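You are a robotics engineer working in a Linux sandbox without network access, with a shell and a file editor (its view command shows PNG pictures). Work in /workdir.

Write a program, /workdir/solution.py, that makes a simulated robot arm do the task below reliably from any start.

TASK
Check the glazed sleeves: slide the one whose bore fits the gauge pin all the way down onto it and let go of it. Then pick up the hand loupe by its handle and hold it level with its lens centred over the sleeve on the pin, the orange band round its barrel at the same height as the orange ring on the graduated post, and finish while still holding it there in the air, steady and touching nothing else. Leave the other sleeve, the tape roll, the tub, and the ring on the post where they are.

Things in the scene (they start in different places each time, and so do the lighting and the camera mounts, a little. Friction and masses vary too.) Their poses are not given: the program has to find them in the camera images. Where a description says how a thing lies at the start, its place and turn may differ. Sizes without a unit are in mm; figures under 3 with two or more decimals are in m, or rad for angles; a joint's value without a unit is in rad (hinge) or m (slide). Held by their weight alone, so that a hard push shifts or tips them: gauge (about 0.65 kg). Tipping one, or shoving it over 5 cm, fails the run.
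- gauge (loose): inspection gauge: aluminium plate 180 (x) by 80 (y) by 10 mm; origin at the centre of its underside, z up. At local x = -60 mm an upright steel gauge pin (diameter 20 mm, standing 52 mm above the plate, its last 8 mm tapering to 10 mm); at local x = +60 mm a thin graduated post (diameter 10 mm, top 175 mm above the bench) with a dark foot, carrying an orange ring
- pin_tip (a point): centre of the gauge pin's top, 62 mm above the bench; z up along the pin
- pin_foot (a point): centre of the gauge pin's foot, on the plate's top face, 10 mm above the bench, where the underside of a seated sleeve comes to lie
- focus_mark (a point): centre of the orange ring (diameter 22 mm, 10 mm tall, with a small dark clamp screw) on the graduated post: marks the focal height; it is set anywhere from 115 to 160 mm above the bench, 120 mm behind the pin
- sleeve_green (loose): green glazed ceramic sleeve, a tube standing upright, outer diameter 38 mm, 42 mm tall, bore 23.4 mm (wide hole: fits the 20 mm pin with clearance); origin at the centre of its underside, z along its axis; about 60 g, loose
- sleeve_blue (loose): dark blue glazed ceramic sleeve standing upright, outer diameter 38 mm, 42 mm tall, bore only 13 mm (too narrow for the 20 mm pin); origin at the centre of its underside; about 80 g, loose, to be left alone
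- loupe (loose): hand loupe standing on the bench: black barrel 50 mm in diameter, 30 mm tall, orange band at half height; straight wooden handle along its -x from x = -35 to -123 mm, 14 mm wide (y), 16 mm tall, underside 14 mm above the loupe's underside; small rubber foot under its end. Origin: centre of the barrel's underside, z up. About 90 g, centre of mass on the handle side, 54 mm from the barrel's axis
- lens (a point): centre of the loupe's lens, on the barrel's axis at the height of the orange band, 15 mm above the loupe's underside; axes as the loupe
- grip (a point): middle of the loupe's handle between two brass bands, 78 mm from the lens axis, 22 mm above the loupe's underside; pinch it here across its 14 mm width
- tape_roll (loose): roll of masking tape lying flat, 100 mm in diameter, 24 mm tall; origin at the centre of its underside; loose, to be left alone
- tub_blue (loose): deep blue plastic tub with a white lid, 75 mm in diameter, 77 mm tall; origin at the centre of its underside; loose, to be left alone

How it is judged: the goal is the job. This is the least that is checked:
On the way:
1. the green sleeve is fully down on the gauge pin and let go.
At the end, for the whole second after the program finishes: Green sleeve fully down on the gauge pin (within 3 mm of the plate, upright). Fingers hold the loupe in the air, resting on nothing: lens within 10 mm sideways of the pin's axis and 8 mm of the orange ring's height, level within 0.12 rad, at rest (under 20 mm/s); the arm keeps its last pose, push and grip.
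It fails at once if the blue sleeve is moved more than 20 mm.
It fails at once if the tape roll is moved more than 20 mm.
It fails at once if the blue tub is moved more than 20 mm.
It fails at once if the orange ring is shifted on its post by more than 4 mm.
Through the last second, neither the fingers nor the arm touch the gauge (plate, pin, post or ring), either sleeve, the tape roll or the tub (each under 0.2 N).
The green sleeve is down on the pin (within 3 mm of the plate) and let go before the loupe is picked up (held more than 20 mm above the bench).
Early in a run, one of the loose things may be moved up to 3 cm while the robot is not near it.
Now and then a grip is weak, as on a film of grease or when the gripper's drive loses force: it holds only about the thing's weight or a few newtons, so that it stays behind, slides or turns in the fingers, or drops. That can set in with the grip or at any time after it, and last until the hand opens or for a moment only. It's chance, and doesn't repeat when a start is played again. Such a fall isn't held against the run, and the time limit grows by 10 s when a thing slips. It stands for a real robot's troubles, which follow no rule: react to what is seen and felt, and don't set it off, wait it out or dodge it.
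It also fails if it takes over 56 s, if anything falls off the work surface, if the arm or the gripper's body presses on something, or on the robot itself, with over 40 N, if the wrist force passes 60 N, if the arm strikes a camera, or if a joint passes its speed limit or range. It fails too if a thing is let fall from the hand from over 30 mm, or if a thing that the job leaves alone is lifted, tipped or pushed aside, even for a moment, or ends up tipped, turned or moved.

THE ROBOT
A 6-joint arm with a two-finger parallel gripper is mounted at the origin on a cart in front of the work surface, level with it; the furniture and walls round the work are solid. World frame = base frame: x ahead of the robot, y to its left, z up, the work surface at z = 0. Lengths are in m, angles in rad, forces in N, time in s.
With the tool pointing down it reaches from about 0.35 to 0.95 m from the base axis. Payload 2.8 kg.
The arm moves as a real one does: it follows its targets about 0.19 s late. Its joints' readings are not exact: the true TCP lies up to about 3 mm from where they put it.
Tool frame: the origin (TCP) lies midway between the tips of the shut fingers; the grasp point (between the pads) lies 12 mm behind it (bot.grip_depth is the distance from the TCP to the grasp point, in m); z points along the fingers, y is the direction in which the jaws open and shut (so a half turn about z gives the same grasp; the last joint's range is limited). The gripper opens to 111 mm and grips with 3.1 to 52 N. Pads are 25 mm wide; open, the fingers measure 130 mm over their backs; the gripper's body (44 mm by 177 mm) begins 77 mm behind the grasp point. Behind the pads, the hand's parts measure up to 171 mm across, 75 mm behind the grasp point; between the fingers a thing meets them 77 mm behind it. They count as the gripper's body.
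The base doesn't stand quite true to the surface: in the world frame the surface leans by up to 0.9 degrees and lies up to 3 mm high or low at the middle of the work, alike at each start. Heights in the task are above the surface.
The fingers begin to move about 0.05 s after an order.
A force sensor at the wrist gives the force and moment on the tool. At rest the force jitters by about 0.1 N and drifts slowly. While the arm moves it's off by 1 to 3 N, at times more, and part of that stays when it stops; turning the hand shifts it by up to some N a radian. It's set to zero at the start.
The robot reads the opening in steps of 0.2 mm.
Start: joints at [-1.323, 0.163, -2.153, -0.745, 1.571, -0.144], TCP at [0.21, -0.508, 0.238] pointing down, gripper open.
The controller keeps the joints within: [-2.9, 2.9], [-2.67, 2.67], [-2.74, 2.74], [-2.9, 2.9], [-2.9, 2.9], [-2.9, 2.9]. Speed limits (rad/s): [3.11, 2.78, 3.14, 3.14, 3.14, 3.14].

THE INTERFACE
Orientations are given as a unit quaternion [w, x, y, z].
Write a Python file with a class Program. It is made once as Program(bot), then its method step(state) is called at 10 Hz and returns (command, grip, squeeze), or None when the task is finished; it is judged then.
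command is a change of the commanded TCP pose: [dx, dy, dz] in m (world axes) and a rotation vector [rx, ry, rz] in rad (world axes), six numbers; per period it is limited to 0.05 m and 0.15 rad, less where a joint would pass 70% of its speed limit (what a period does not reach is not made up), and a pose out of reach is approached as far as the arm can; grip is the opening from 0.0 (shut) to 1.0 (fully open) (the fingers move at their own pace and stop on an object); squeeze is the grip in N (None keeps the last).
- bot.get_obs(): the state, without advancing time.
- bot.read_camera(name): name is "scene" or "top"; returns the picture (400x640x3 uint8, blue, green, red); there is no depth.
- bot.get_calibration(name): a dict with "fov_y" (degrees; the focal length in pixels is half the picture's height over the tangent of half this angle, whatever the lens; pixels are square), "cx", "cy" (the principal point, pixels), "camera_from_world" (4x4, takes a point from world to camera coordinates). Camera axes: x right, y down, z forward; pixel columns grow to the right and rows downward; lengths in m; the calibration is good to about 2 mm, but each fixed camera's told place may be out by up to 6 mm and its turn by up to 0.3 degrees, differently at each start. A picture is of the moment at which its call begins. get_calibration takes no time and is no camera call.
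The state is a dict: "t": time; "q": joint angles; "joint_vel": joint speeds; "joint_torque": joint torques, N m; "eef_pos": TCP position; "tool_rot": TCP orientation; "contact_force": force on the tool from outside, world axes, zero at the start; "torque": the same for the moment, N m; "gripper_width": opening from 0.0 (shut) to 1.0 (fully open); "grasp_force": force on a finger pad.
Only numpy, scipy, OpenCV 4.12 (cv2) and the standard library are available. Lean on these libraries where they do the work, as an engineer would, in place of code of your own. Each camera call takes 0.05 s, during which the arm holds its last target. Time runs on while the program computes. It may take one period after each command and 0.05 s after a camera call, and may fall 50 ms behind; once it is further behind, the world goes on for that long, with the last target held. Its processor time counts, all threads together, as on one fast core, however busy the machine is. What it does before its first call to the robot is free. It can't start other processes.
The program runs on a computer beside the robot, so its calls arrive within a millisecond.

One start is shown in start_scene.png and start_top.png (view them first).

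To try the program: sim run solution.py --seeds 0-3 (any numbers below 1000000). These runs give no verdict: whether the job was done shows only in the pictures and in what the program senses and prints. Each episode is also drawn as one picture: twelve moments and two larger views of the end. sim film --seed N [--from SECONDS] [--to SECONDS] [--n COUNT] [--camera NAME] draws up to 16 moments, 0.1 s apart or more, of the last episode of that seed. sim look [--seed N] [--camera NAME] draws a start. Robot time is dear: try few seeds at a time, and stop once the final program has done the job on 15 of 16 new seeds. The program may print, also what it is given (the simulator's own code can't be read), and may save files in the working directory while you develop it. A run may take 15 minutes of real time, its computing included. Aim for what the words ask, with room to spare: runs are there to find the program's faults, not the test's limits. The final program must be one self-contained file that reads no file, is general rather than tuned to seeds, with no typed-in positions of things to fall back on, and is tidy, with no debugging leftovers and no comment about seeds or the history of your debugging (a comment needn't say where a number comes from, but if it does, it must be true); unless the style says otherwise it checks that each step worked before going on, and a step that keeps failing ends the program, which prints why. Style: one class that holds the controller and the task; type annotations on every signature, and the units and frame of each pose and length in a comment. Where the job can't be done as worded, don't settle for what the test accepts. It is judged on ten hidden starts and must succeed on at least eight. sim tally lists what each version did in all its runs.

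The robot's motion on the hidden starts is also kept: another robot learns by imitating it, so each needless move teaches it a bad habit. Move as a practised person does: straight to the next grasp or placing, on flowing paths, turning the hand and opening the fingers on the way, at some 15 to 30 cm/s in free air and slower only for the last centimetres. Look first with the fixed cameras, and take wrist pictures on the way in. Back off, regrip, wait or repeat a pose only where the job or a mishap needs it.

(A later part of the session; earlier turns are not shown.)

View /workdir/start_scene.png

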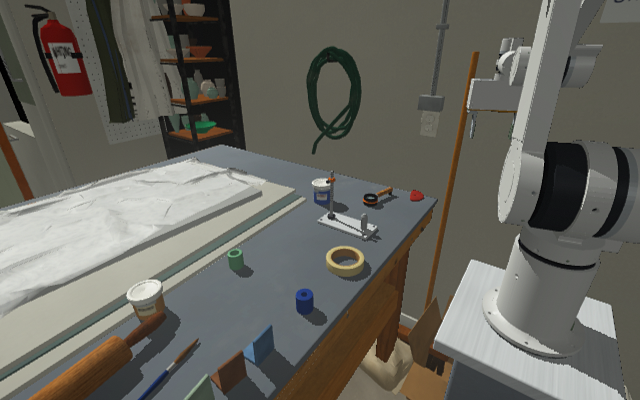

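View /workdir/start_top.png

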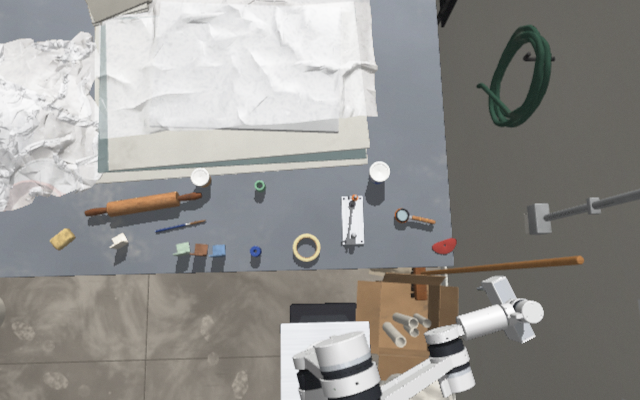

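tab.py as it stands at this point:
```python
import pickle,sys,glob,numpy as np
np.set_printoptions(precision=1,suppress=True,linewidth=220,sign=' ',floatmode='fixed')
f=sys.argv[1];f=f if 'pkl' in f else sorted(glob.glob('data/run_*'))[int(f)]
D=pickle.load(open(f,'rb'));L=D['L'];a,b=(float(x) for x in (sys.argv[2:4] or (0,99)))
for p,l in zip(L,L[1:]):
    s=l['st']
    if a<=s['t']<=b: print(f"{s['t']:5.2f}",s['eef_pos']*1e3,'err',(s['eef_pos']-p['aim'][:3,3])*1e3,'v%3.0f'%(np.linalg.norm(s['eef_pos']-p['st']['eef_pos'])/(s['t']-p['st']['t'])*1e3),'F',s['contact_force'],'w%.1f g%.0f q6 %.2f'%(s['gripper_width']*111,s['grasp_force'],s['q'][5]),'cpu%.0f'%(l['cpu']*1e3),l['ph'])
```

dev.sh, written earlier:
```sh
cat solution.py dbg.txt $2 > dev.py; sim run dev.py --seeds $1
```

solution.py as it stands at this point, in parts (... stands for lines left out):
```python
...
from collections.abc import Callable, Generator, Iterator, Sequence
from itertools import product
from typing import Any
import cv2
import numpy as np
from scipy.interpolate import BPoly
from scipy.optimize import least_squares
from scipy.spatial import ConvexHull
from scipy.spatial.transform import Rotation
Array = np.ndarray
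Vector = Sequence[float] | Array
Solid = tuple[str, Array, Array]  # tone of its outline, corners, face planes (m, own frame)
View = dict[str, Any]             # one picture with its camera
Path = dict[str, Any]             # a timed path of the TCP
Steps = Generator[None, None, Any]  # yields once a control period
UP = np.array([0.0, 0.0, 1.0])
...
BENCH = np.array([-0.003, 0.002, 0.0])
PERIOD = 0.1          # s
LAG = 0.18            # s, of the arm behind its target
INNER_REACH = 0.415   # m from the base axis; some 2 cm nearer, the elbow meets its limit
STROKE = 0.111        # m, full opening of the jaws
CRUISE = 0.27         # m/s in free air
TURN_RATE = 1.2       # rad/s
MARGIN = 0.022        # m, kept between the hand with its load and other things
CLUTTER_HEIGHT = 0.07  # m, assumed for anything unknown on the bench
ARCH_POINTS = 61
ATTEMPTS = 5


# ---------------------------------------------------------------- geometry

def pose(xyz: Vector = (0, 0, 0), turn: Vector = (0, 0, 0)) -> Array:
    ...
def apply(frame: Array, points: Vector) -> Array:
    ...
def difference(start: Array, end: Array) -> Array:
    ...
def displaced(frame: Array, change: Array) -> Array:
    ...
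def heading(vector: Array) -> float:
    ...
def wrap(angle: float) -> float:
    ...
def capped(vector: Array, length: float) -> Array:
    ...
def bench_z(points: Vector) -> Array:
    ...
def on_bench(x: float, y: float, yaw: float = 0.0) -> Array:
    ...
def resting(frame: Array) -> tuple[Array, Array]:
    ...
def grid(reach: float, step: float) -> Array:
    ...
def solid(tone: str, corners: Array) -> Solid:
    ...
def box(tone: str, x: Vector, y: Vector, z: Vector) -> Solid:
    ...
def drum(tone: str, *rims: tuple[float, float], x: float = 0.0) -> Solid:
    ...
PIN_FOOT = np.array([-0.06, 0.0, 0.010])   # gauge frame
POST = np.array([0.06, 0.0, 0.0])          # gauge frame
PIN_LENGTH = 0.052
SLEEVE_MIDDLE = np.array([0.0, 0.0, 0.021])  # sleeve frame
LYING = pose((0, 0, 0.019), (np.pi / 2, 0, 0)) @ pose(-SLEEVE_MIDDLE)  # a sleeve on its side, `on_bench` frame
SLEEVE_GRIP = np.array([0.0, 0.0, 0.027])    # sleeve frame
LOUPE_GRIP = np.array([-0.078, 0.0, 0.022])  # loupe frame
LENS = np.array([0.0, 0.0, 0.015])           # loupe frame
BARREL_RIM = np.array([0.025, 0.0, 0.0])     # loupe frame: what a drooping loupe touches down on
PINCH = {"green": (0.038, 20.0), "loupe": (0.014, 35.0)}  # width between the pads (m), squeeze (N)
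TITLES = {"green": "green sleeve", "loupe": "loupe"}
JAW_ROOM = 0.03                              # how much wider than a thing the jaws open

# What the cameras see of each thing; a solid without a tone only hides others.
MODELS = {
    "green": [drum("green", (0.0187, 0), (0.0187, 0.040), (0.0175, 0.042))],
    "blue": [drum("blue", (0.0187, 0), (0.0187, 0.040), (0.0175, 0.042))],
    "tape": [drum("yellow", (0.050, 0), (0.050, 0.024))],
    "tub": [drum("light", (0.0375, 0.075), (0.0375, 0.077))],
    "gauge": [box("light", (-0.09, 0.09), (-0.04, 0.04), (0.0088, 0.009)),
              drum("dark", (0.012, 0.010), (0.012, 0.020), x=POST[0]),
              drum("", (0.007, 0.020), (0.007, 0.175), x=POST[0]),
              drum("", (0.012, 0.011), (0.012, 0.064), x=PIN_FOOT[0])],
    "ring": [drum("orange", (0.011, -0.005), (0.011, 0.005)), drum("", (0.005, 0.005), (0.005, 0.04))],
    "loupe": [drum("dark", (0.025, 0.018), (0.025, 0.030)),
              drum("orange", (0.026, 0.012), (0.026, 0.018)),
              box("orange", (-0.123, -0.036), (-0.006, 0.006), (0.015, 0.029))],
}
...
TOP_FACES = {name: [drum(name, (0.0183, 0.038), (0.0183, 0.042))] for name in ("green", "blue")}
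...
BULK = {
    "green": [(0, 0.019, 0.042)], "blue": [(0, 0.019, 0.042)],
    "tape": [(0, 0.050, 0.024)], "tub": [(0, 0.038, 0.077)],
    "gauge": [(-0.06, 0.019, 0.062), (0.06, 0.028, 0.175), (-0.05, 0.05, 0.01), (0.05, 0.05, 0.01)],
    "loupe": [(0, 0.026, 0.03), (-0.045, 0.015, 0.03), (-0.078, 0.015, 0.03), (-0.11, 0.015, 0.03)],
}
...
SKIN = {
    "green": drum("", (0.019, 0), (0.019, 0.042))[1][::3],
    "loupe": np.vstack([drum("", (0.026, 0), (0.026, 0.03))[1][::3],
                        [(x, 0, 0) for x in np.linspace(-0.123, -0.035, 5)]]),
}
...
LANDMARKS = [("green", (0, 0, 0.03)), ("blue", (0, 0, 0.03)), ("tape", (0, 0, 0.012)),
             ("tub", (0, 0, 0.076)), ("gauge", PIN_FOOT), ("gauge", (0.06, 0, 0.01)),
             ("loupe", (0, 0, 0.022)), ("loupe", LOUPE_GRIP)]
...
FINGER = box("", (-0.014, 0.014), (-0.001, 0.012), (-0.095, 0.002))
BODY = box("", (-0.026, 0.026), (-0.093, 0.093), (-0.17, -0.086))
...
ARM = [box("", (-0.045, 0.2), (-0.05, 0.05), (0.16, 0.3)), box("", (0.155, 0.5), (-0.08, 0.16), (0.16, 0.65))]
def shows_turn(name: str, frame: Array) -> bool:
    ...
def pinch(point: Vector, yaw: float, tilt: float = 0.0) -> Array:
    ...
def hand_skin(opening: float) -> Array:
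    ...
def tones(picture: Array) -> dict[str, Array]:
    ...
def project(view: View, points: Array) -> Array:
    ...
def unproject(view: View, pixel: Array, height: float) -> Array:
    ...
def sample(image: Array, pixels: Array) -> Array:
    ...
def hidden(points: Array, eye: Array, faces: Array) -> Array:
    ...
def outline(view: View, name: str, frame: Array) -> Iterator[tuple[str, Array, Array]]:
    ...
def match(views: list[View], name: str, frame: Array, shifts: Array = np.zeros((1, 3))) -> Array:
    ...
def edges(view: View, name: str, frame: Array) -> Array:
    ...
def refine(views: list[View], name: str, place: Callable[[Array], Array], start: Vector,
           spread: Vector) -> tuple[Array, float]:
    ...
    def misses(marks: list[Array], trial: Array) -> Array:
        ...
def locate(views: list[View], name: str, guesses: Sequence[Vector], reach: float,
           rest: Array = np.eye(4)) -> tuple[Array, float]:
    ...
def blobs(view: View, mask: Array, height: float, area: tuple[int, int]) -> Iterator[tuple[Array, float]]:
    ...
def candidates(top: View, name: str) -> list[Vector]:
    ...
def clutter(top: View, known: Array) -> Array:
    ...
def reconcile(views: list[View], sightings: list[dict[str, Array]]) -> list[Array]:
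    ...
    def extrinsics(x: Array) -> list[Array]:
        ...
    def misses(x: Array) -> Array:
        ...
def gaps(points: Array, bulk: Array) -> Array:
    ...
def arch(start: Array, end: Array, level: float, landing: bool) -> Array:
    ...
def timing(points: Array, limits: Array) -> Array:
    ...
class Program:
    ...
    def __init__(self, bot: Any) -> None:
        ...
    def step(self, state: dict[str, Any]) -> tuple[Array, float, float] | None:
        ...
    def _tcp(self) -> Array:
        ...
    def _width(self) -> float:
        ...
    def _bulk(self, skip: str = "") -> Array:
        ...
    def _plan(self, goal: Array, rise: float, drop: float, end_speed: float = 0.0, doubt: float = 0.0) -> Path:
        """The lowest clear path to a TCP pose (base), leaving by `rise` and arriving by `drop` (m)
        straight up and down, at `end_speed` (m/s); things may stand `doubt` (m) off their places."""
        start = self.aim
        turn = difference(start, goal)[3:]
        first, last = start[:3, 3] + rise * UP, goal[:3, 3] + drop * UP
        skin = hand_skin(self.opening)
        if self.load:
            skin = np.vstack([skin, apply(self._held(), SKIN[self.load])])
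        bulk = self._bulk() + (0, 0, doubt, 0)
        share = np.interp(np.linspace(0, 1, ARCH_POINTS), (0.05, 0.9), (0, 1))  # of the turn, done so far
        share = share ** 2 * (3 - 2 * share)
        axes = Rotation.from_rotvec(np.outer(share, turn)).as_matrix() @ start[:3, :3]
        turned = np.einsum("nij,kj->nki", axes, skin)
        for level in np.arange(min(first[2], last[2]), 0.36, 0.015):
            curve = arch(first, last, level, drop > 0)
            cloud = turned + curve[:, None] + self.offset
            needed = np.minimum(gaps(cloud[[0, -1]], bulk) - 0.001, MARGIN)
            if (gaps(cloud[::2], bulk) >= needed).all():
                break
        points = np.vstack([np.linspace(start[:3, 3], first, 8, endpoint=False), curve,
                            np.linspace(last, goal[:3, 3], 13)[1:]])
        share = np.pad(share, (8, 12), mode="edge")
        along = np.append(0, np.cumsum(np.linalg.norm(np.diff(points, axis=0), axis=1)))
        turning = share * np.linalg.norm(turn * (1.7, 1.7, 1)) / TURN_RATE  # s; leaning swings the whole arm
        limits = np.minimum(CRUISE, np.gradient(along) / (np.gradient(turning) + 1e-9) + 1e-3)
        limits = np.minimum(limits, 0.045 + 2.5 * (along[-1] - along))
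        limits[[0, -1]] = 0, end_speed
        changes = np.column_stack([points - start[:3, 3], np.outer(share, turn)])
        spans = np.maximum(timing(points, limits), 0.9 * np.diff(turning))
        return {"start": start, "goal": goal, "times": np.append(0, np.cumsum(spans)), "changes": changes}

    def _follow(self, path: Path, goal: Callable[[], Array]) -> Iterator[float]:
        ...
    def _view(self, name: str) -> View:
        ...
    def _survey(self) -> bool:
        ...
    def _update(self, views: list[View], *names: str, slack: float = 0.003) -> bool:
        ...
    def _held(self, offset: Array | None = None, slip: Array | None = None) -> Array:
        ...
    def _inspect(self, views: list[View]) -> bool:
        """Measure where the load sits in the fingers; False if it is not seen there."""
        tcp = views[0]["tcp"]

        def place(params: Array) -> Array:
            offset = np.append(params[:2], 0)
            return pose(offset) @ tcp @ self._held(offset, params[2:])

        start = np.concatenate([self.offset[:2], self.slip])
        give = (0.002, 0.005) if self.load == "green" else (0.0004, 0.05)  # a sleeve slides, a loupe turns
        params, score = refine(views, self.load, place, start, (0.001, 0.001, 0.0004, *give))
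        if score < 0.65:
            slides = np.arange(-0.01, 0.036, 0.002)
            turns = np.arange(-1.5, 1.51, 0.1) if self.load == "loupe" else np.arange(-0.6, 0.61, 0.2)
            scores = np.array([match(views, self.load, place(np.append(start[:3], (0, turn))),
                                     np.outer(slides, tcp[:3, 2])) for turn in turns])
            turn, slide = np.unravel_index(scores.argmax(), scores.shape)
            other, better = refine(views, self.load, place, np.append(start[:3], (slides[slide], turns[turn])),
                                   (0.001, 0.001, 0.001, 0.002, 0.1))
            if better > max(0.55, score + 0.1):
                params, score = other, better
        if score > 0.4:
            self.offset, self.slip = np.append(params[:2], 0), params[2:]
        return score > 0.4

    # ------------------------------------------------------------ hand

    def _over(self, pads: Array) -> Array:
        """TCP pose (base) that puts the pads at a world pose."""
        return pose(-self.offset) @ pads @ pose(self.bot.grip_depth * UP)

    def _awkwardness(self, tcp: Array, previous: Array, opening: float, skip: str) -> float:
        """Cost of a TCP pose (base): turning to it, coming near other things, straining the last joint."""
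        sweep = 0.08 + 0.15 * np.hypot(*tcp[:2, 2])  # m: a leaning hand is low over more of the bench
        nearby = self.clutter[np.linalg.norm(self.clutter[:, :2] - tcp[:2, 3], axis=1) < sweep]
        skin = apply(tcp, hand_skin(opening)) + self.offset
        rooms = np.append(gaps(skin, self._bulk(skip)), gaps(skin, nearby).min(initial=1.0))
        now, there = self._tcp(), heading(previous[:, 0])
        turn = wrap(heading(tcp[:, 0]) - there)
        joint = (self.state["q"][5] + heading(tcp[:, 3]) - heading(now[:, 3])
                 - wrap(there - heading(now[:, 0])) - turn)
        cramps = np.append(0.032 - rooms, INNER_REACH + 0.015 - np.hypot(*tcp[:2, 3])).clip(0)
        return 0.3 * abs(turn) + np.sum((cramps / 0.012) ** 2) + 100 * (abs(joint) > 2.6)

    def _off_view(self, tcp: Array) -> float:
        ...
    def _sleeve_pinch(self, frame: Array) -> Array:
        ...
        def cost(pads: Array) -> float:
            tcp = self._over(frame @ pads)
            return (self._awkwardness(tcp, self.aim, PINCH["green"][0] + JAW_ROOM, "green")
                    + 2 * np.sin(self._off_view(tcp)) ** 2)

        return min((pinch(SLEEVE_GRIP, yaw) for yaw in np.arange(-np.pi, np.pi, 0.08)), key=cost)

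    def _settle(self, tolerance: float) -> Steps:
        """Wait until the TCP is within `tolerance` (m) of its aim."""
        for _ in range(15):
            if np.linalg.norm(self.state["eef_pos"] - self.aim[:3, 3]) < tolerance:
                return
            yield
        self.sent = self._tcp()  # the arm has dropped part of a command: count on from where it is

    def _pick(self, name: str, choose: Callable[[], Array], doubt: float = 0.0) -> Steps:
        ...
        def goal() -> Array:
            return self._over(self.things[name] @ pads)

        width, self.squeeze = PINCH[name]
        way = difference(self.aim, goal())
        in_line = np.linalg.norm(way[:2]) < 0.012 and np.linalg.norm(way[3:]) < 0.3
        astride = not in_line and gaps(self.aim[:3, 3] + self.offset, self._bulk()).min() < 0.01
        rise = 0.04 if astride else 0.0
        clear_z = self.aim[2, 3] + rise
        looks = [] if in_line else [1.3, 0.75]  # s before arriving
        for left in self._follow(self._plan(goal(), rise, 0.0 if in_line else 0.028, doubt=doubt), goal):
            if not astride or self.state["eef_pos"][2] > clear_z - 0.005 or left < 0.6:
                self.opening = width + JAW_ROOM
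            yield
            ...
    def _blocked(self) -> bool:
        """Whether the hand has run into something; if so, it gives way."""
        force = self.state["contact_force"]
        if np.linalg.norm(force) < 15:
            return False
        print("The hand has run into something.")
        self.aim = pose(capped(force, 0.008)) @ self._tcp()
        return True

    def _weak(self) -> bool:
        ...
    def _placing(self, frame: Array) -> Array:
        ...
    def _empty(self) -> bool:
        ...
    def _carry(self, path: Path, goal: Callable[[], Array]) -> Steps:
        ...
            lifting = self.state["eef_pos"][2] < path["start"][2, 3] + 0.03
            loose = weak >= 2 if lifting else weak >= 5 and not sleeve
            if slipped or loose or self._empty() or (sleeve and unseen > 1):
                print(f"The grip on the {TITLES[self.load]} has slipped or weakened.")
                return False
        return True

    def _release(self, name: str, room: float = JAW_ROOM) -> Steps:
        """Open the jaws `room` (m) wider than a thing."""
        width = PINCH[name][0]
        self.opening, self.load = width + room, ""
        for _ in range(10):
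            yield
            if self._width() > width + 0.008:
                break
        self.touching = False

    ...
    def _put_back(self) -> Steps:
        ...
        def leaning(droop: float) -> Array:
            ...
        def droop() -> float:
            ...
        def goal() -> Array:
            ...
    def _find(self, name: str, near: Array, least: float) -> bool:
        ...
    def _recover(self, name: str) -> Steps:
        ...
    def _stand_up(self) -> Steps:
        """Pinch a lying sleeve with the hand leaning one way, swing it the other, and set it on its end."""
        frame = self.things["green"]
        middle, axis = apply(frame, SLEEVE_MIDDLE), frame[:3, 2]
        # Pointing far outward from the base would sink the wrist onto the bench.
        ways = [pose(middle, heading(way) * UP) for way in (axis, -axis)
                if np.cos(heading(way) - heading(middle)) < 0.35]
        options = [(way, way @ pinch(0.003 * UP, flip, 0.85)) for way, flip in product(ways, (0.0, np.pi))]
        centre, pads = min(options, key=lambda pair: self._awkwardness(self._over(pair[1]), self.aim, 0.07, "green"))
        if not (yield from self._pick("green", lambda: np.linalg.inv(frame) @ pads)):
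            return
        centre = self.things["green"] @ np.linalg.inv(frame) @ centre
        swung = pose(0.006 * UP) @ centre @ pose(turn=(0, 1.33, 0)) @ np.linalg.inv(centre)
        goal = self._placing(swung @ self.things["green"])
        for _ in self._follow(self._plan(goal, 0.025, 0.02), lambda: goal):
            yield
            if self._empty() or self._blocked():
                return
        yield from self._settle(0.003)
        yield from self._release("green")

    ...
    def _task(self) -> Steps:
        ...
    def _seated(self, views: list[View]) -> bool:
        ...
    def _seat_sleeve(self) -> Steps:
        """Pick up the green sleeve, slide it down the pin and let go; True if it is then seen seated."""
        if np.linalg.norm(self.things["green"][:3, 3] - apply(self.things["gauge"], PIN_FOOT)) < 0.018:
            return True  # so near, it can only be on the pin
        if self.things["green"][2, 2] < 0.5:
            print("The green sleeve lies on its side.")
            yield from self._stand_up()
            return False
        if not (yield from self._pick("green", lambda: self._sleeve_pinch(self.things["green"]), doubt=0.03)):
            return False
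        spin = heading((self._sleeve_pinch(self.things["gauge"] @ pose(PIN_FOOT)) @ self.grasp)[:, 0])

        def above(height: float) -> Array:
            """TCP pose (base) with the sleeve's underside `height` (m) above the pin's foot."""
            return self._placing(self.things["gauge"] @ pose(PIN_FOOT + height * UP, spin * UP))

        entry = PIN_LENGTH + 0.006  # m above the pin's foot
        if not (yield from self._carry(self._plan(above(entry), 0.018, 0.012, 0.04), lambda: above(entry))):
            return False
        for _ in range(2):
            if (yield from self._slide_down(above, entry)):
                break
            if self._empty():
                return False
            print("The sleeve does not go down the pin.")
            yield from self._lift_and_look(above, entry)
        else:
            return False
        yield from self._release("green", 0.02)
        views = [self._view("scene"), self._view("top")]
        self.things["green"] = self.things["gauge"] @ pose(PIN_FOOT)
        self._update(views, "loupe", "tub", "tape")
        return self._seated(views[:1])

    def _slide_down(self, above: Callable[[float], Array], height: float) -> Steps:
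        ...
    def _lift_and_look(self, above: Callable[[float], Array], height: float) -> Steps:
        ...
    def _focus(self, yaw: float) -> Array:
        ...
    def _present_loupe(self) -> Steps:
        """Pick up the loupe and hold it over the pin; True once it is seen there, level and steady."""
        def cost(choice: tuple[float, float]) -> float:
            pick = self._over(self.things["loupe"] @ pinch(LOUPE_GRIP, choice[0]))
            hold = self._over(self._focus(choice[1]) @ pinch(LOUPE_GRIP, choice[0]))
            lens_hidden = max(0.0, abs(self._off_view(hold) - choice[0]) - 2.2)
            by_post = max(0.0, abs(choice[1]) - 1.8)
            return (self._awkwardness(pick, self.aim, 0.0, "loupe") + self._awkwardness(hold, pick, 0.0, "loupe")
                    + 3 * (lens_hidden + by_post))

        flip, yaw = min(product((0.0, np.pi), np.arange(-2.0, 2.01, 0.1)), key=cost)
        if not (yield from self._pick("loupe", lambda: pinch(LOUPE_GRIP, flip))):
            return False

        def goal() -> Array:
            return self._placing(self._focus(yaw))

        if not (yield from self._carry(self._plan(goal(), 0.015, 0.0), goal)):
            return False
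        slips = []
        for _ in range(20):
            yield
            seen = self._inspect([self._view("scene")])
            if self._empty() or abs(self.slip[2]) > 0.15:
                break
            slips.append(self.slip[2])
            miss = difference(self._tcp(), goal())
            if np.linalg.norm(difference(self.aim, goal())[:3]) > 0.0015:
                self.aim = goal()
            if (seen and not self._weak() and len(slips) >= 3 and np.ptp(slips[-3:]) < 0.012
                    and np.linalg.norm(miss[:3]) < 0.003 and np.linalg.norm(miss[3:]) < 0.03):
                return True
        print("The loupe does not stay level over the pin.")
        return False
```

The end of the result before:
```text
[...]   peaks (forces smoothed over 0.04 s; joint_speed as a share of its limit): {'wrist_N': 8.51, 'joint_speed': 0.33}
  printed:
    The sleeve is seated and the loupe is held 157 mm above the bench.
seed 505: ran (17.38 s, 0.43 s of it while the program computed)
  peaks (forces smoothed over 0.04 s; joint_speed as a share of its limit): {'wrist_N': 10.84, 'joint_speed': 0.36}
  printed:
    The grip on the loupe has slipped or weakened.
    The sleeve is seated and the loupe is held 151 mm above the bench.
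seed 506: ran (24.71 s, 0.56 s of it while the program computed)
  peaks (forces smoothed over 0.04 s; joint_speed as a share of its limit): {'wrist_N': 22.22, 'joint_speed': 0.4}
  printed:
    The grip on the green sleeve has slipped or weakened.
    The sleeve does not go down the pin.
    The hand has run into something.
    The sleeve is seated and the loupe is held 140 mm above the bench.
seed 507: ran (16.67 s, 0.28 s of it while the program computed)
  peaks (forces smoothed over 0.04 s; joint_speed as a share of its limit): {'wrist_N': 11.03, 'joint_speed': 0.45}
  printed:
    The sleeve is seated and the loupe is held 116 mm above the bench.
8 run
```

```bash
cd /workdir; grep drawn final1.log; sim film --seed 506 --from 4 --to 19 --n 16
```

```text
seed 500 drawn, picture: /workdir/pics/film_74_500.png
seed 501 drawn, picture: /workdir/pics/film_74_501.png
seed 502 drawn, picture: /workdir/pics/film_74_502.png
seed 503 drawn, picture: /workdir/pics/film_74_503.png
seed 504 drawn, picture: /workdir/pics/film_74_504.png
seed 505 drawn, picture: /workdir/pics/film_74_505.png
seed 506 drawn, picture: /workdir/pics/film_74_506.png
seed 507 drawn, picture: /workdir/pics/film_74_507.png
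picture: /workdir/pics/part_2_506.png
```

View /workdir/pics/part_2_506.png

View /workdir/pics/film_74_506.png

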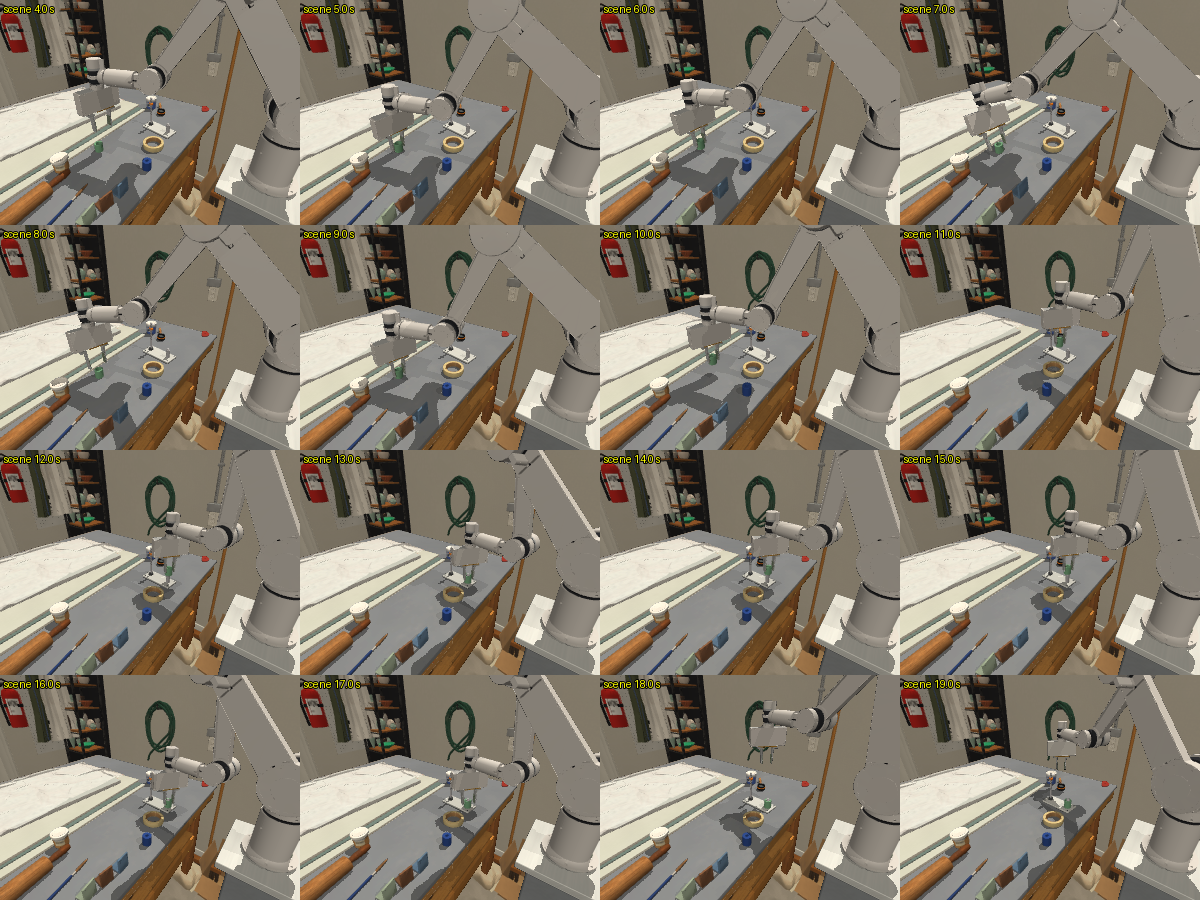

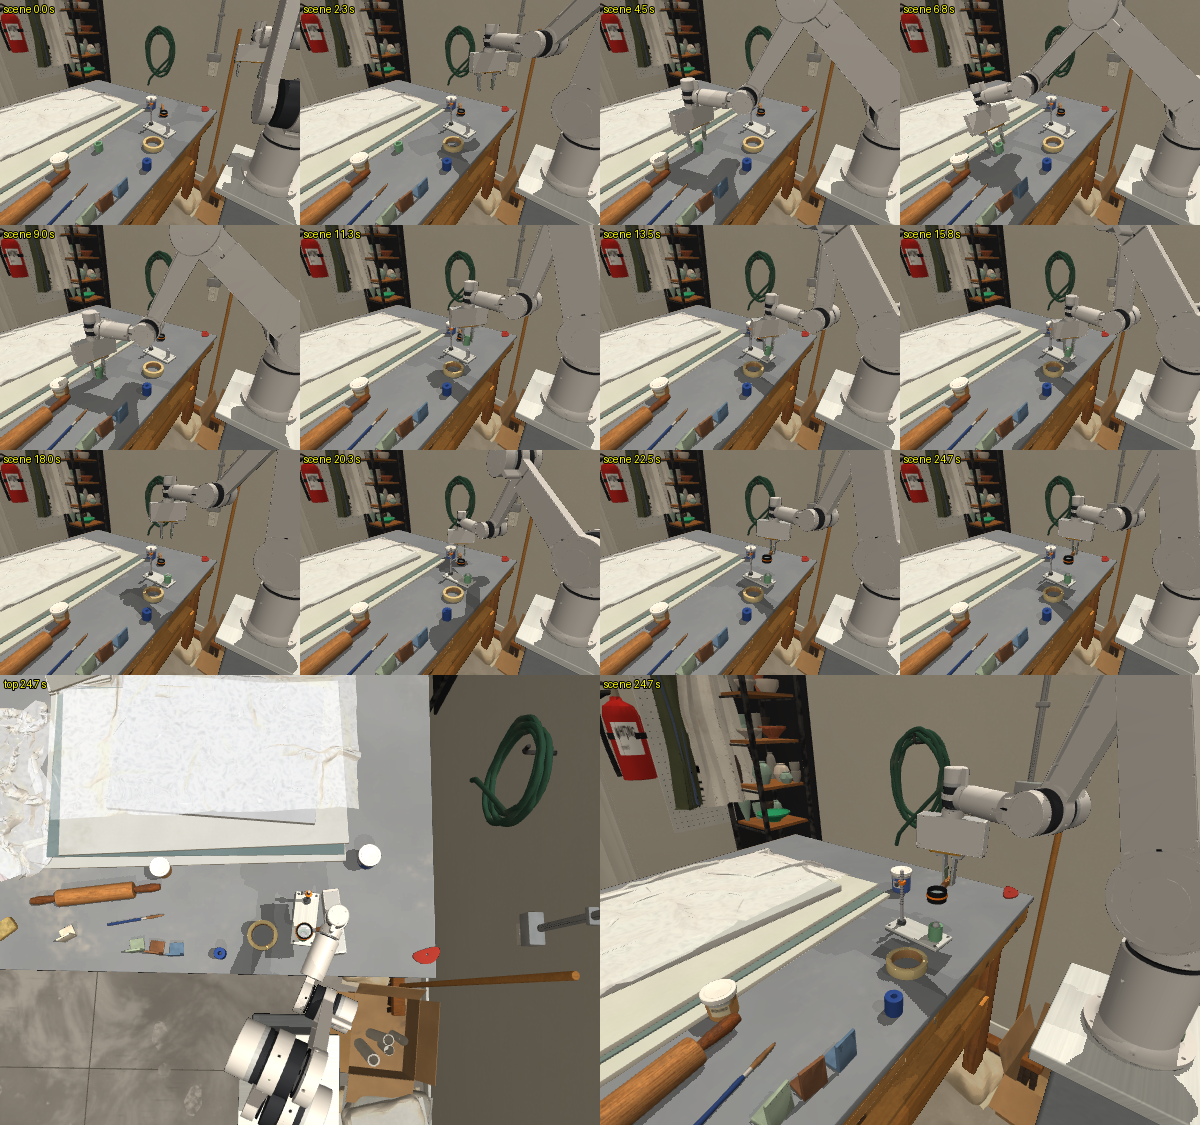

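```bash
cd /workdir; echo "VERB=1" > v.txt; sh dev.sh 506 v.txt | grep -v "inspect loupe"; python tab.py -1 4.8 19 | grep -v "_carry" | cut -c1-160 | grep -E "slide|release|lift|recover"
```

```text
seed 506: ran (21.68 s, 0.53 s of it while the program computed)
  peaks (forces smoothed over 0.04 s; joint_speed as a share of its limit): {'wrist_N': 21.83, 'joint_speed': 0.42}
  printed:
    The grip on the green sleeve has slipped or weakened.
    The hand has run into something.
    The sleeve is seated and the loupe is held 140 mm above the bench.
    /workdir/data/run_1799216841012540004.pkl
    0.05 survey True {'green': [649.0, 276.0], 'blue': [402.0, 236.0], 'tape': [465.0, 102.0], 'tub': [723.0, -245.0], 'gauge': [522.0, -37.0], 'loupe': [589.0, -194.0]} ring 140.2
    4.90 MOVED loupe [24.1 -6.8  0.  -0.   0.   0.6] [-11.6] [82.9]
    5.51 inspect green True off [0.1 0.6] slip [  0.3   3.8 354.5] [0.79]
    5.66 inspect green True off [0.  0.9] slip [  0.4   3.1 354.3] [0.82]
    5.91 inspect green True off [0.1 1.1] slip [  0.4   3.3 354.3] [0.82]
    6.16 inspect green True off [0.1 1.4] slip [  0.4   2.9 354.3] [0.89]
    6.41 inspect green True off [0.1 1.5] slip [  0.5   2.9 354.2] [0.86]
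    6.81 find green True [642.7 279.9  -1.7] up 1.0 [1.0, 0.0]
    9.47 inspect green True off [0.4 3.1] slip [0.1 0.1 0.2] [0.8]
    9.82 inspect green True off [0.6 3.9] slip [ 0.2 -0.3  0.3] [0.89]
    10.22 inspect green True off [0.6 4. ] slip [ 0.2 -0.7  0.3] [0.93]
    10.57 inspect green True off [0.5 3.8] slip [ 0.2 -0.9  0.2] [0.92]
    10.92 inspect green True off [0.5 3.8] slip [ 0.3 -1.1  0.3] [0.94]
    11.27 inspect green True off [0.5 3.8] slip [ 0.3 -1.   0.3] [0.96]
    11.62 inspect green True off [0.6 3.8] slip [ 0.3 -0.9  0.3] [0.96]
    16.18 find loupe True [ 613.9 -201.1   -1.8] up 1.0 [0.99, 0.0]
    17.53 MOVED tub [ 12.2 -10.    0.    0.    0.   -0. ] [41.2] [81.8]
seed 506 drawn, picture: /workdir/pics/film_75_506.png
1 run
 5.51 [ 650.3  276.8   25.5] err [  4.5   6.3 -16.2] v 75 F [ 0.4 -0.5 -1.3] w36.7 g20 q6 0.39 cpu17 _recover/_put_back
 5.66 [ 649.0  272.6   40.8] err [ 3.2  2.1 -0.9] v106 F [ 0.7 -0.3 -0.1] w36.7 g20 q6 0.39 cpu15 _recover/_put_back
 5.81 [ 647.6  270.6   44.2] err [ 1.6 -0.7  4.6] v 28 F [ 1.0  0.3 -0.3] w36.7 g20 q6 0.39 cpu1 _recover/_put_back
 5.91 [ 641.4  268.4   37.5] err [-4.9 -3.8  1.9] v 94 F [-0.4 -0.4 -1.9] w36.7 g20 q6 0.38 cpu11 _recover/_put_back
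 6.06 [ 640.7  269.1   33.3] err [-5.9 -4.1  2.8] v 29 F [ 0.0 -1.2 -0.4] w36.7 g20 q6 0.38 cpu1 _recover/_put_back
 6.16 [ 643.7  271.1   33.9] err [-3.2 -3.0  7.7] v 37 F [ 0.1 -0.2 -0.2] w36.7 g20 q6 0.37 cpu16 _recover/_put_back
 6.31 [ 647.2  272.6   31.7] err [ 0.0 -2.5 11.1] v 29 F [-0.3 -1.0 -0.9] w36.7 g20 q6 0.35 cpu2 _recover/_put_back
 6.41 [ 646.9  273.3   27.7] err [-0.2 -1.9  8.5] v 41 F [-1.3 -0.3 -1.7] w36.7 g20 q6 0.34 cpu13 _recover/_put_back/_settle
 6.56 [ 646.5  274.1   22.2] err [-0.7 -1.2  3.1] v 37 F [ 0.4 -0.6 -0.4] w36.7 g20 q6 0.34 cpu1 _recover/_release
 6.66 [ 646.6  275.0   21.4] err [-0.5 -0.2  2.3] v 13 F [-0.1 -0.2  0.5] w39.4 g0 q6 0.33 cpu1 _recover/_release
11.62 [458.0 -32.1  85.6] err [-0.4 -0.3  5.1] v 85 F [ 0.3  0.0  0.7] w36.9 g20 q6 0.44 cpu13 _seat_sleeve/_slide_down
11.77 [456.0 -32.0  79.8] err [-2.4 -0.1  3.2] v 41 F [ 0.0  0.1 -0.8] w37.1 g8 q6 0.44 cpu1 _seat_sleeve/_slide_down
11.87 [457.4 -32.3  79.8] err [-1.1 -0.5  7.2] v 14 F [ 0.1  0.2  0.1] w37.1 g8 q6 0.44 cpu1 _seat_sleeve/_slide_down
11.97 [457.6 -32.3  76.8] err [-0.8 -0.5  8.2] v 30 F [-0.0  0.1 -1.6] w36.3 g8 q6 0.44 cpu2 _seat_sleeve/_slide_down
12.07 [457.2 -32.2  72.1] err [-1.2 -0.4  7.4] v 48 F [ 0.7  0.1 -1.4] w36.3 g8 q6 0.44 cpu2 _seat_sleeve/_slide_down
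12.17 [456.8 -31.9  67.3] err [-1.6 -0.1  6.7] v 48 F [ 0.1  1.1 -1.1] w36.3 g8 q6 0.44 cpu1 _seat_sleeve/_slide_down
12.27 [456.6 -31.9  63.0] err [-1.9 -0.0  6.4] v 43 F [ 1.1  0.5 -1.0] w36.3 g8 q6 0.44 cpu1 _seat_sleeve/_slide_down
12.37 [457.3 -32.1  59.2] err [-1.2 -0.2  8.6] v 38 F [ 0.3 -0.7  0.4] w36.3 g8 q6 0.44 cpu1 _seat_sleeve/_slide_down
12.47 [458.8 -32.4  55.3] err [ 0.3 -0.6 10.6] v 43 F [ 1.1 -0.6 -0.8] w36.3 g8 q6 0.44 cpu2 _seat_sleeve/_slide_down
12.57 [459.3 -32.6  49.7] err [ 0.8 -0.7 11.0] v 56 F [ 0.4 -0.2 -0.3] w36.3 g8 q6 0.44 cpu2 _seat_sleeve/_slide_down
12.67 [459.3 -32.5  43.4] err [ 0.8 -0.7  9.5] v 63 F [-0.5  1.3 -0.7] w36.3 g8 q6 0.44 cpu1 _seat_sleeve/_slide_down
12.77 [459.2 -32.3  37.6] err [ 0.6 -0.5  7.2] v 58 F [ 0.1  1.4 -0.1] w36.5 g5 q6 0.44 cpu1 _seat_sleeve/_slide_down
12.87 [459.2 -32.4  33.3] err [ 0.7 -0.5  5.1] v 44 F [-1.4  1.0  0.7] w36.5 g5 q6 0.44 cpu1 _seat_sleeve/_slide_down
12.97 [459.5 -32.4  30.4] err [ 0.9 -0.6  3.9] v 29 F [-1.5  1.4  0.6] w36.5 g5 q6 0.44 cpu1 _seat_sleeve/_slide_down
13.07 [460.1 -32.6  28.8] err [ 1.5 -0.7  3.9] v 17 F [-1.7  1.5  5.0] w36.5 g5 q6 0.44 cpu1 _seat_sleeve/_slide_down
13.17 [460.5 -32.7  27.5] err [ 2.0 -0.8  3.0] v 14 F [-0.5  0.2  4.8] w36.5 g5 q6 0.44 cpu1 _seat_sleeve/_release
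13.27 [460.3 -32.6  26.3] err [ 1.8 -0.8 -1.2] v 13 F [ 0.0 -0.3 -0.3] w39.1 g0 q6 0.44 cpu1 _seat_sleeve/_release
16.02 [ 660.8 -257.4   71.8] err [  0.0   8.0  33.3] v141 F [-14.6   5.4  42.8] w44.0 g23 q6 0.41 cpu1 _recover/_release
```

```bash
cd /workdir; python - <<'E'
s=open('solution.py').read()
def rep(a,b):
    global s
    assert s.count(a)==1,a
    s=s.replace(a,b)
i=s.index('        start = np.concatenate([self.offset[:2], self.slip])');j=s.index('        if score > 0.4:\n            self.offset')
s=s[:i]+'''        sleeve = self.load == "green"
        start = np.concatenate([self.offset[:2], self.slip])
        give = (0.002, 0.005) if sleeve else (0.0004, 0.05)  # a sleeve slides, a loupe turns
        params, score = refine(views, self.load, place, start, (0.001, 0.001, 0.0004, *give))
        if score < 0.65:  # search afresh: first upright, and only then turned
            asides = np.arange(-0.008, 0.009, 0.002) if sleeve else (0.0,)
            moves = np.array(list(product(asides, np.arange(-0.01, 0.036, 0.002))))  # m, along tool y and z
            for turns in ((0.0,), np.arange(-0.6, 0.61, 0.2) if sleeve else np.arange(-1.5, 1.51, 0.1)):
                scores = np.array([match(views, self.load, place(np.append(start[:3], (0, turn))),
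                                         moves @ tcp[:3, 1:3].T) for turn in turns])
                turn, move = np.unravel_index(scores.argmax(), scores.shape)
                guess = (*(start[:2] + moves[move, 0] * tcp[:2, 1]), start[2], moves[move, 1], turns[turn])
                other, better = refine(views, self.load, place, guess, (0.001, 0.001, 0.0004, *give))
                if better > max(0.55, score + 0.15):
                    params, score = other, better
'''+s[j:]
rep('''        first, last = start[:3, 3] + rise * UP, goal[:3, 3] + drop * UP
        skin = hand_skin(self.opening)
''','''        skin = hand_skin(self.opening)
''')
rep('''        bulk = self._bulk() + (0, 0, doubt, 0)
''','''        bulk = self._bulk() + (0, 0, doubt, 0)

        def clear_above(tcp: Array, least: float) -> Array:
            """Point (m, base) at least `least` (m) above a TCP pose, and above whatever stands close beside it."""
            beside = bulk[np.linalg.norm(bulk[:, :2] - tcp[:2, 3], axis=1) > 0.03]
            for height in least + np.arange(0, 0.09 if least else 0.01, 0.01):
                if gaps(apply(tcp, skin) + self.offset + height * UP, beside).min() > ROOM:
                    break
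            return tcp[:3, 3] + height * UP

        first, last = clear_above(start, rise), clear_above(goal, drop)
''')
rep('''CLUTTER_HEIGHT = ''','''ROOM = 0.014          # m, wanted beside the fingers at a grasp
CLUTTER_HEIGHT = ''')
rep('''    def _awkwardness(self, tcp: Array, previous: Array, opening: float, skip: str) -> float:
        """Cost of a TCP pose (base): turning to it, coming near other things, straining the last joint."""
''','''    def _rooms(self, tcp: Array, opening: float, skip: str) -> Array:
        """Gaps (m) between the hand at a TCP pose (base), `opening` (m) wide, and each thing but one."""
''')
rep('''        rooms = np.append(gaps(skin, self._bulk(skip)), gaps(skin, nearby).min(initial=1.0))
''','''        return np.append(gaps(skin, self._bulk(skip)), gaps(skin, nearby).min(initial=1.0))

    def _awkwardness(self, tcp: Array, previous: Array, opening: float, skip: str) -> float:
        """Cost of a TCP pose (base): turning to it, coming near other things, straining the last joint."""
        rooms = self._rooms(tcp, opening, skip)
''')
rep('''    def _settle(''','''    def _handle_pinch(self, flip: float) -> Array:
        """Pads' pose on the loupe (its frame): at its grip, or as near along the handle as there is room."""
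        def room(pads: Array) -> float:
            tcp = self._over(self.things["loupe"] @ pads)
            return min(ROOM, self._rooms(tcp, PINCH["loupe"][0] + JAW_ROOMS[1], "loupe").min())

        shifts = (0.0, 0.01, -0.01, 0.02, -0.02, 0.028, -0.028)  # m, towards the lens
        return max((pinch(LOUPE_GRIP + (shift, 0, 0), flip) for shift in shifts), key=room)

    def _jaws(self, name: str, tcp: Array) -> float:
        """Opening (m) for grasping a thing at a TCP pose (base): narrower where others stand close."""
        openings = [PINCH[name][0] + room for room in JAW_ROOMS]
        return max(openings, key=lambda opening: min(ROOM, self._rooms(tcp, opening, name).min()))

    def _settle(''')
rep('''JAW_ROOM = 0.03                              # how much wider than a thing the jaws open''','''JAW_ROOMS = (0.03, 0.024, 0.019)             # how much wider than a thing the jaws may open''')
rep('PINCH["green"][0] + JAW_ROOM,','PINCH["green"][0] + JAW_ROOMS[0],')
rep('self.opening = width + JAW_ROOM\n','self.opening = self._jaws(name, goal())\n')
rep('''    def _release(self, name: str, room: float = JAW_ROOM) -> Steps:
        """Open the jaws `room` (m) wider than a thing."""
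        width = PINCH[name][0]
        self.opening, self.load = width + room, ""
''','''    def _release(self, name: str) -> Steps:
        """Open the jaws just clear of a thing."""
        width = PINCH[name][0]
        self.opening, self.load = width + JAW_ROOMS[-1], ""
''')
rep('self._release("green", 0.02)','self._release("green")')
rep('lambda: pinch(LOUPE_GRIP, flip)','lambda: self._handle_pinch(flip)')
rep('''        if np.linalg.norm(force) < 15:''','''        if np.linalg.norm(force) < 12:''')
open('solution.py','w').write(s)
E
sh dev.sh 506 v.txt | grep -v "inspect loupe"; python tab.py -1 7.3 99 | cut -c1-160; python t8.py 1
```

```text
seed 506: ran (16.7 s, 0.3 s of it while the program computed)
  peaks (forces smoothed over 0.04 s; joint_speed as a share of its limit): {'wrist_N': 5.61, 'joint_speed': 0.38}
  printed:
    The sleeve is seated and the loupe is held 140 mm above the bench.
    /workdir/data/run_1799216950504396380.pkl
    0.05 survey True {'green': [649.0, 276.0], 'blue': [402.0, 236.0], 'tape': [465.0, 102.0], 'tub': [723.0, -245.0], 'gauge': [522.0, -37.0], 'loupe': [589.0, -194.0]} ring 140.2
    4.92 MOVED loupe [24.1 -6.7  0.  -0.   0.   0.4] [-11.9] [82.9]
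    5.53 inspect green True off [0.6 5.7] slip [-0.  -1.6 -0.1] [0.89]
    5.88 inspect green True off [0.5 5.5] slip [-0.  -1.7 -0.2] [0.91]
    6.28 inspect green True off [0.5 5.2] slip [-0.  -1.6 -0.3] [0.94]
    6.63 inspect green True off [0.3 4.8] slip [-0.1 -1.6 -0.4] [0.92]
    6.98 inspect green True off [0.2 4.7] slip [-0.1 -1.8 -0.5] [0.94]
    7.33 inspect green True off [0.2 4.7] slip [-0.1 -1.8 -0.5] [0.96]
    7.68 inspect green True off [0.2 4.7] slip [-0.  -1.7 -0.5] [0.96]
seed 506 drawn, picture: /workdir/pics/film_76_506.png
1 run
 7.33 [471.8 -23.5 103.7] err [  8.4  12.4   8.1] v130 F [-0.6  1.3 -2.1] w36.7 g20 q6 0.46 cpu13 _seat_sleeve/_carry
 7.48 [466.9 -34.0 101.2] err [  3.8   2.3  14.2] v 79 F [-0.1 -0.4 -1.4] w36.7 g20 q6 0.44 cpu2 _seat_sleeve/_carry
 7.58 [465.4 -36.1  95.3] err [  2.2   0.1  13.5] v 64 F [ 0.9 -1.4 -0.1] w36.7 g20 q6 0.44 cpu2 _seat_sleeve/_carry
 7.68 [462.8 -36.5  87.0] err [-0.4 -0.2  5.6] v 87 F [ 0.8 -1.3 -1.8] w36.7 g20 q6 0.44 cpu13 _seat_sleeve/_slide_down
 7.83 [460.8 -36.3  80.8] err [-2.4 -0.1  3.4] v 43 F [ 0.4 -0.2 -1.1] w36.7 g8 q6 0.44 cpu1 _seat_sleeve/_slide_down
 7.93 [462.1 -36.7  80.6] err [-1.1 -0.4  7.1] v 14 F [ 0.2  0.0 -0.3] w36.7 g8 q6 0.44 cpu1 _seat_sleeve/_slide_down
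 8.03 [462.3 -36.7  77.6] err [-0.9 -0.5  8.2] v 30 F [-0.3 -0.9 -0.5] w36.5 g8 q6 0.44 cpu1 _seat_sleeve/_slide_down
 8.13 [462.0 -36.7  72.9] err [-1.2 -0.4  7.4] v 48 F [ 0.0 -0.6 -1.0] w36.5 g8 q6 0.44 cpu1 _seat_sleeve/_slide_down
 8.23 [461.7 -36.6  68.2] err [-1.5 -0.3  6.7] v 47 F [ 1.6  0.5  0.2] w36.5 g8 q6 0.44 cpu1 _seat_sleeve/_slide_down
 8.33 [461.4 -36.5  63.9] err [-1.9 -0.2  6.4] v 43 F [ 0.9  0.1 -1.0] w36.5 g8 q6 0.44 cpu1 _seat_sleeve/_slide_down
 8.43 [461.9 -36.6  60.0] err [-1.4 -0.3  8.6] v 39 F [ 0.4 -0.5 -0.4] w36.5 g8 q6 0.44 cpu1 _seat_sleeve/_slide_down
 8.53 [463.4 -37.0  56.1] err [ 0.2 -0.7 10.6] v 43 F [-0.4 -0.3 -0.4] w36.5 g8 q6 0.44 cpu1 _seat_sleeve/_slide_down
 8.63 [464.0 -37.0  50.4] err [ 0.7 -0.7 11.0] v 57 F [ 0.6 -0.8 -0.0] w36.5 g8 q6 0.44 cpu1 _seat_sleeve/_slide_down
 8.73 [463.9 -37.0  44.2] err [ 0.7 -0.7  9.5] v 63 F [ 0.6 -1.2  0.1] w36.3 g8 q6 0.44 cpu1 _seat_sleeve/_slide_down
 8.83 [463.7 -36.9  38.3] err [ 0.5 -0.7  7.0] v 58 F [-0.2  0.9 -0.5] w36.5 g5 q6 0.44 cpu1 _seat_sleeve/_slide_down
 8.93 [463.8 -36.9  34.0] err [ 0.5 -0.7  5.0] v 44 F [-0.6  0.2 -0.6] w36.5 g5 q6 0.44 cpu1 _seat_sleeve/_slide_down
 9.03 [464.0 -37.0  31.1] err [ 0.7 -0.7  3.8] v 29 F [-0.5  1.8  0.1] w36.5 g5 q6 0.44 cpu1 _seat_sleeve/_slide_down
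 9.13 [464.4 -37.1  29.3] err [ 1.1 -0.8  3.5] v 18 F [-1.0  1.0  0.7] w36.5 g5 q6 0.44 cpu1 _seat_sleeve/_slide_down
 9.23 [465.1 -37.2  28.4] err [ 1.9 -1.0  4.1] v 12 F [-1.4  0.9  5.7] w36.5 g5 q6 0.44 cpu1 _seat_sleeve/_release
 9.33 [465.0 -36.8  26.8] err [ 1.7 -0.5 -1.6] v 17 F [-0.1 -0.2 -0.1] w39.1 g0 q6 0.44 cpu1 _seat_sleeve/_release
 9.43 [464.8 -36.4  26.4] err [ 1.6 -0.2 -1.9] v  5 F [ 0.5 -0.1  0.1] w49.7 g0 q6 0.44 cpu91 _present_loupe/_pick
 9.70 [465.5 -36.3  28.6] err [ 2.2 -0.0 -3.5] v  8 F [ 0.4 -0.2 -0.2] w57.0 g0 q6 0.44 cpu2 _present_loupe/_pick
 9.80 [465.9 -36.4  30.6] err [ 2.6 -0.2 -8.9] v 21 F [ 0.2 -0.2 -0.2] w57.0 g0 q6 0.44 cpu2 _present_loupe/_pick
 9.90 [465.4 -36.3  35.3] err [  2.1  -0.0 -17.9] v 47 F [ 0.7 -0.8 -0.7] w57.0 g0 q6 0.44 cpu2 _present_loupe/_pick
10.00 [463.8 -35.9  44.1] err [  0.5   0.4 -28.5] v 89 F [ 0.6  1.3 -0.2] w57.0 g0 q6 0.44 cpu2 _present_loupe/_pick
10.10 [463.3 -35.8  58.5] err [ -0.9   1.6 -38.5] v145 F [ 0.6 -1.1 -1.3] w57.0 g0 q6 0.44 cpu2 _present_loupe/_pick
10.20 [462.4 -35.5  77.9] err [ -4.8   5.3 -45.6] v194 F [ 1.8 -1.4 -2.0] w57.0 g0 q6 0.44 cpu2 _present_loupe/_pick
10.30 [462.5 -35.6 101.0] err [-10.2  11.6 -48.2] v231 F [-0.3  1.5 -1.0] w54.4 g0 q6 0.44 cpu2 _present_loupe/_pick
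10.40 [468.3 -38.9 127.7] err [-13.0  18.1 -45.0] v276 F [ 0.7  1.0  1.4] w43.8 g0 q6 0.43 cpu2 _present_loupe/_pick
10.50 [475.8 -46.0 153.6] err [-17.2  24.5 -39.4] v278 F [-1.9  1.8 -0.9] w34.7 g0 q6 0.43 cpu3 _present_loupe/_pick
10.60 [485.5 -56.6 176.8] err [-21.8  30.5 -31.9] v273 F [-0.5  0.5  1.1] w33.2 g0 q6 0.42 cpu2 _present_loupe/_pick
10.70 [497.7 -70.2 196.2] err [-25.8  35.4 -23.4] v267 F [ 0.4 -1.4  0.2] w32.9 g0 q6 0.42 cpu1 _present_loupe/_pick
10.80 [512.0 -86.5 211.3] err [-28.7  39.0 -14.5] v264 F [ 1.2  0.4 -0.4] w32.9 g0 q6 0.42 cpu2 _present_loupe/_pick
10.90 [ 528.5 -104.8  224.8] err [-29.9  40.9  -2.9] v281 F [ 1.2 -1.9  0.5] w32.9 g0 q6 0.42 cpu2 _present_loupe/_pick
11.00 [ 545.6 -124.2  231.8] err [-30.4  41.8   6.4] v268 F [ 1.7 -1.0 -1.2] w32.9 g0 q6 0.42 cpu2 _present_loupe/_pick
11.10 [ 562.9 -144.0  232.7] err [-30.1  41.7  14.1] v263 F [ 0.1 -0.2 -0.1] w32.9 g0 q6 0.42 cpu2 _present_loupe/_pick
11.20 [ 580.3 -163.8  229.4] err [-28.7  40.2  22.5] v265 F [ 1.0 -1.7 -0.9] w32.9 g0 q6 0.42 cpu2 _present_loupe/_pick
11.30 [ 596.8 -182.7  221.3] err [-26.0  37.2  31.4] v263 F [-1.6  0.4  0.6] w32.9 g0 q6 0.43 cpu16 _present_loupe/_pick
11.45 [ 614.6 -205.1  199.2] err [-21.0  29.7  38.1] v241 F [-0.4  1.1  0.2] w32.9 g0 q6 0.43 cpu3 _present_loupe/_pick
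11.55 [ 626.3 -217.5  184.4] err [-14.9  23.8  48.8] v226 F [-0.3 -1.5  1.0] w32.9 g0 q6 0.43 cpu3 _present_loupe/_pick
11.65 [ 635.5 -227.6  161.6] err [-8.1 16.3 51.1] v266 F [ 1.5  0.6  2.0] w32.9 g0 q6 0.43 cpu2 _present_loupe/_pick
11.75 [ 640.2 -233.5  134.8] err [-3.7 10.8 46.8] v278 F [ 0.3  0.6  0.5] w32.9 g0 q6 0.43 cpu2 _present_loupe/_pick
11.85 [ 642.4 -236.2  110.1] err [-1.5  8.1 41.5] v250 F [ 0.8  0.3  0.2] w32.9 g0 q6 0.43 cpu16 _present_loupe/_pick
12.00 [ 643.5 -239.1   80.2] err [-0.4  5.1 32.4] v200 F [ 0.4 -0.9 -1.5] w32.9 g0 q6 0.43 cpu2 _present_loupe/_pick
12.10 [ 644.5 -240.0   66.0] err [  0.6   4.3  30.7] v142 F [ 1.1  1.4 -1.0] w32.9 g0 q6 0.43 cpu2 _present_loupe/_pick
12.20 [ 644.7 -240.2   51.2] err [  0.8   4.1  25.7] v148 F [ 1.1  1.4 -0.8] w32.9 g0 q6 0.43 cpu2 _present_loupe/_pick
12.30 [ 645.0 -242.6   38.4] err [  1.1   1.7  20.6] v130 F [ 0.7  0.7  0.8] w32.9 g0 q6 0.42 cpu2 _present_loupe/_pick
12.40 [ 644.5 -245.7   27.3] err [ 0.6 -1.4 13.7] v115 F [ 1.2 -0.5  1.1] w32.9 g0 q6 0.42 cpu2 _present_loupe/_pick
12.50 [ 643.5 -247.5   19.0] err [-0.4 -3.3  8.5] v 86 F [ 1.0 -0.7 -0.6] w32.9 g0 q6 0.42 cpu2 _present_loupe/_pick
12.60 [ 643.3 -248.2   14.4] err [-0.6 -3.9  5.6] v 47 F [ 0.4 -0.1  0.3] w32.9 g0 q6 0.42 cpu1 _present_loupe/_pick
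12.70 [ 643.5 -248.3   11.9] err [-0.4 -4.0  3.1] v 25 F [ 0.4  0.0 -0.1] w30.3 g0 q6 0.42 cpu55 _present_loupe/_pick
12.90 [ 643.6 -248.4   10.4] err [-0.3 -4.1  1.6] v  8 F [ 0.1  0.4  0.8] w13.9 g35 q6 0.42 cpu4 _present_loupe/_carry
13.00 [ 643.7 -248.4   10.4] err [-0.2 -4.1 -1.2] v  1 F [ 0.1  0.2  0.1] w13.9 g35 q6 0.42 cpu1 _present_loupe/_carry
13.10 [ 643.8 -248.1   10.4] err [-0.1 -3.8 -9.4] v  3 F [-0.0  0.0  0.3] w13.9 g35 q6 0.43 cpu1 _present_loupe/_carry
13.20 [ 645.2 -246.6   13.1] err [  2.5  -3.4 -16.5] v 34 F [ 0.8 -0.8 -0.8] w13.9 g35 q6 0.43 cpu1 _present_loupe/_carry
13.30 [ 644.3 -243.7   20.9] err [  8.5  -6.6 -19.4] v 83 F [-0.3  0.9  0.1] w13.9 g35 q6 0.43 cpu19 _present_loupe/_carry
13.45 [ 639.5 -238.7   38.4] err [ 19.9 -16.3 -16.5] v125 F [ 1.0 -1.4 -0.9] w13.9 g35 q6 0.44 cpu2 _present_loupe/_carry
13.55 [ 629.0 -229.9   46.2] err [ 26.6 -23.0 -20.6] v158 F [-2.0 -1.2 -0.7] w13.9 g35 q6 0.48 cpu2 _present_loupe/_carry
13.65 [ 613.5 -216.6   55.8] err [ 29.5 -26.2 -22.0] v226 F [ 1.9  0.1 -0.1] w13.9 g35 q6 0.53 cpu19 _present_loupe/_carry
13.80 [ 592.0 -196.6   74.1] err [ 32.1 -28.0 -16.9] v230 F [-0.9  1.0 -1.7] w13.9 g35 q6 0.63 cpu2 _present_loupe/_carry
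13.90 [ 575.3 -181.8   82.5] err [ 33.0 -29.2 -17.8] v238 F [ 0.7 -0.1  0.9] w13.9 g35 q6 0.70 cpu2 _present_loupe/_carry
14.00 [ 556.6 -165.0   92.0] err [ 30.1 -26.6 -16.2] v269 F [ 0.6  1.2 -1.9] w13.9 g35 q6 0.78 cpu22 _present_loupe/_carry
14.15 [ 534.5 -144.5  106.3] err [ 25.4 -21.9 -10.4] v222 F [ 0.6 -0.6  0.5] w13.9 g35 q6 0.88 cpu2 _present_loupe/_carry
14.25 [ 521.0 -132.7  111.8] err [ 22.9 -20.0 -10.2] v188 F [ 0.5 -0.2 -1.9] w13.9 g35 q6 0.93 cpu2 _present_loupe/_carry
14.35 [ 507.8 -120.9  117.5] err [ 18.6 -16.2  -8.7] v187 F [ 0.6  1.3 -0.9] w13.9 g35 q6 0.99 cpu18 _present_loupe/_carry
14.50 [ 494.0 -108.2  125.7] err [ 13.6 -11.5  -4.7] v136 F [-0.3 -0.2 -1.1] w13.9 g35 q6 1.04 cpu2 _present_loupe/_carry
14.60 [ 486.8 -102.1  128.5] err [ 11.4 -10.0  -4.3] v 98 F [ 0.6 -0.3 -1.7] w13.9 g35 q6 1.07 cpu2 _present_loupe/_carry
14.70 [480.0 -96.3 130.8] err [ 8.2 -7.5 -3.6] v 92 F [-0.5  1.2 -1.9] w13.9 g35 q6 1.08 cpu19 _present_loupe/_carry
14.85 [474.2 -90.9 134.6] err [ 3.9 -3.6 -0.6] v 59 F [-1.1 -0.5 -1.4] w13.9 g35 q6 1.10 cpu1 _present_loupe
14.95 [472.0 -89.0 135.3] err [ 1.7 -1.7  0.0] v 30 F [ 0.1  0.3 -0.7] w13.9 g35 q6 1.10 cpu17 _present_loupe
15.10 [470.1 -87.4 135.4] err [-0.2 -0.1  0.1] v 16 F [ 0.2 -0.1 -0.9] w13.9 g35 q6 1.10 cpu17 _present_loupe
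15.25 [469.8 -87.2 135.4] err [-0.5  0.1  0.2] v  3 F [ 0.2  0.0 -0.9] w13.9 g35 q6 1.11 cpu17 
396380 {'tub': ['0.012', '12.3', '_pick', '', '9']}
```

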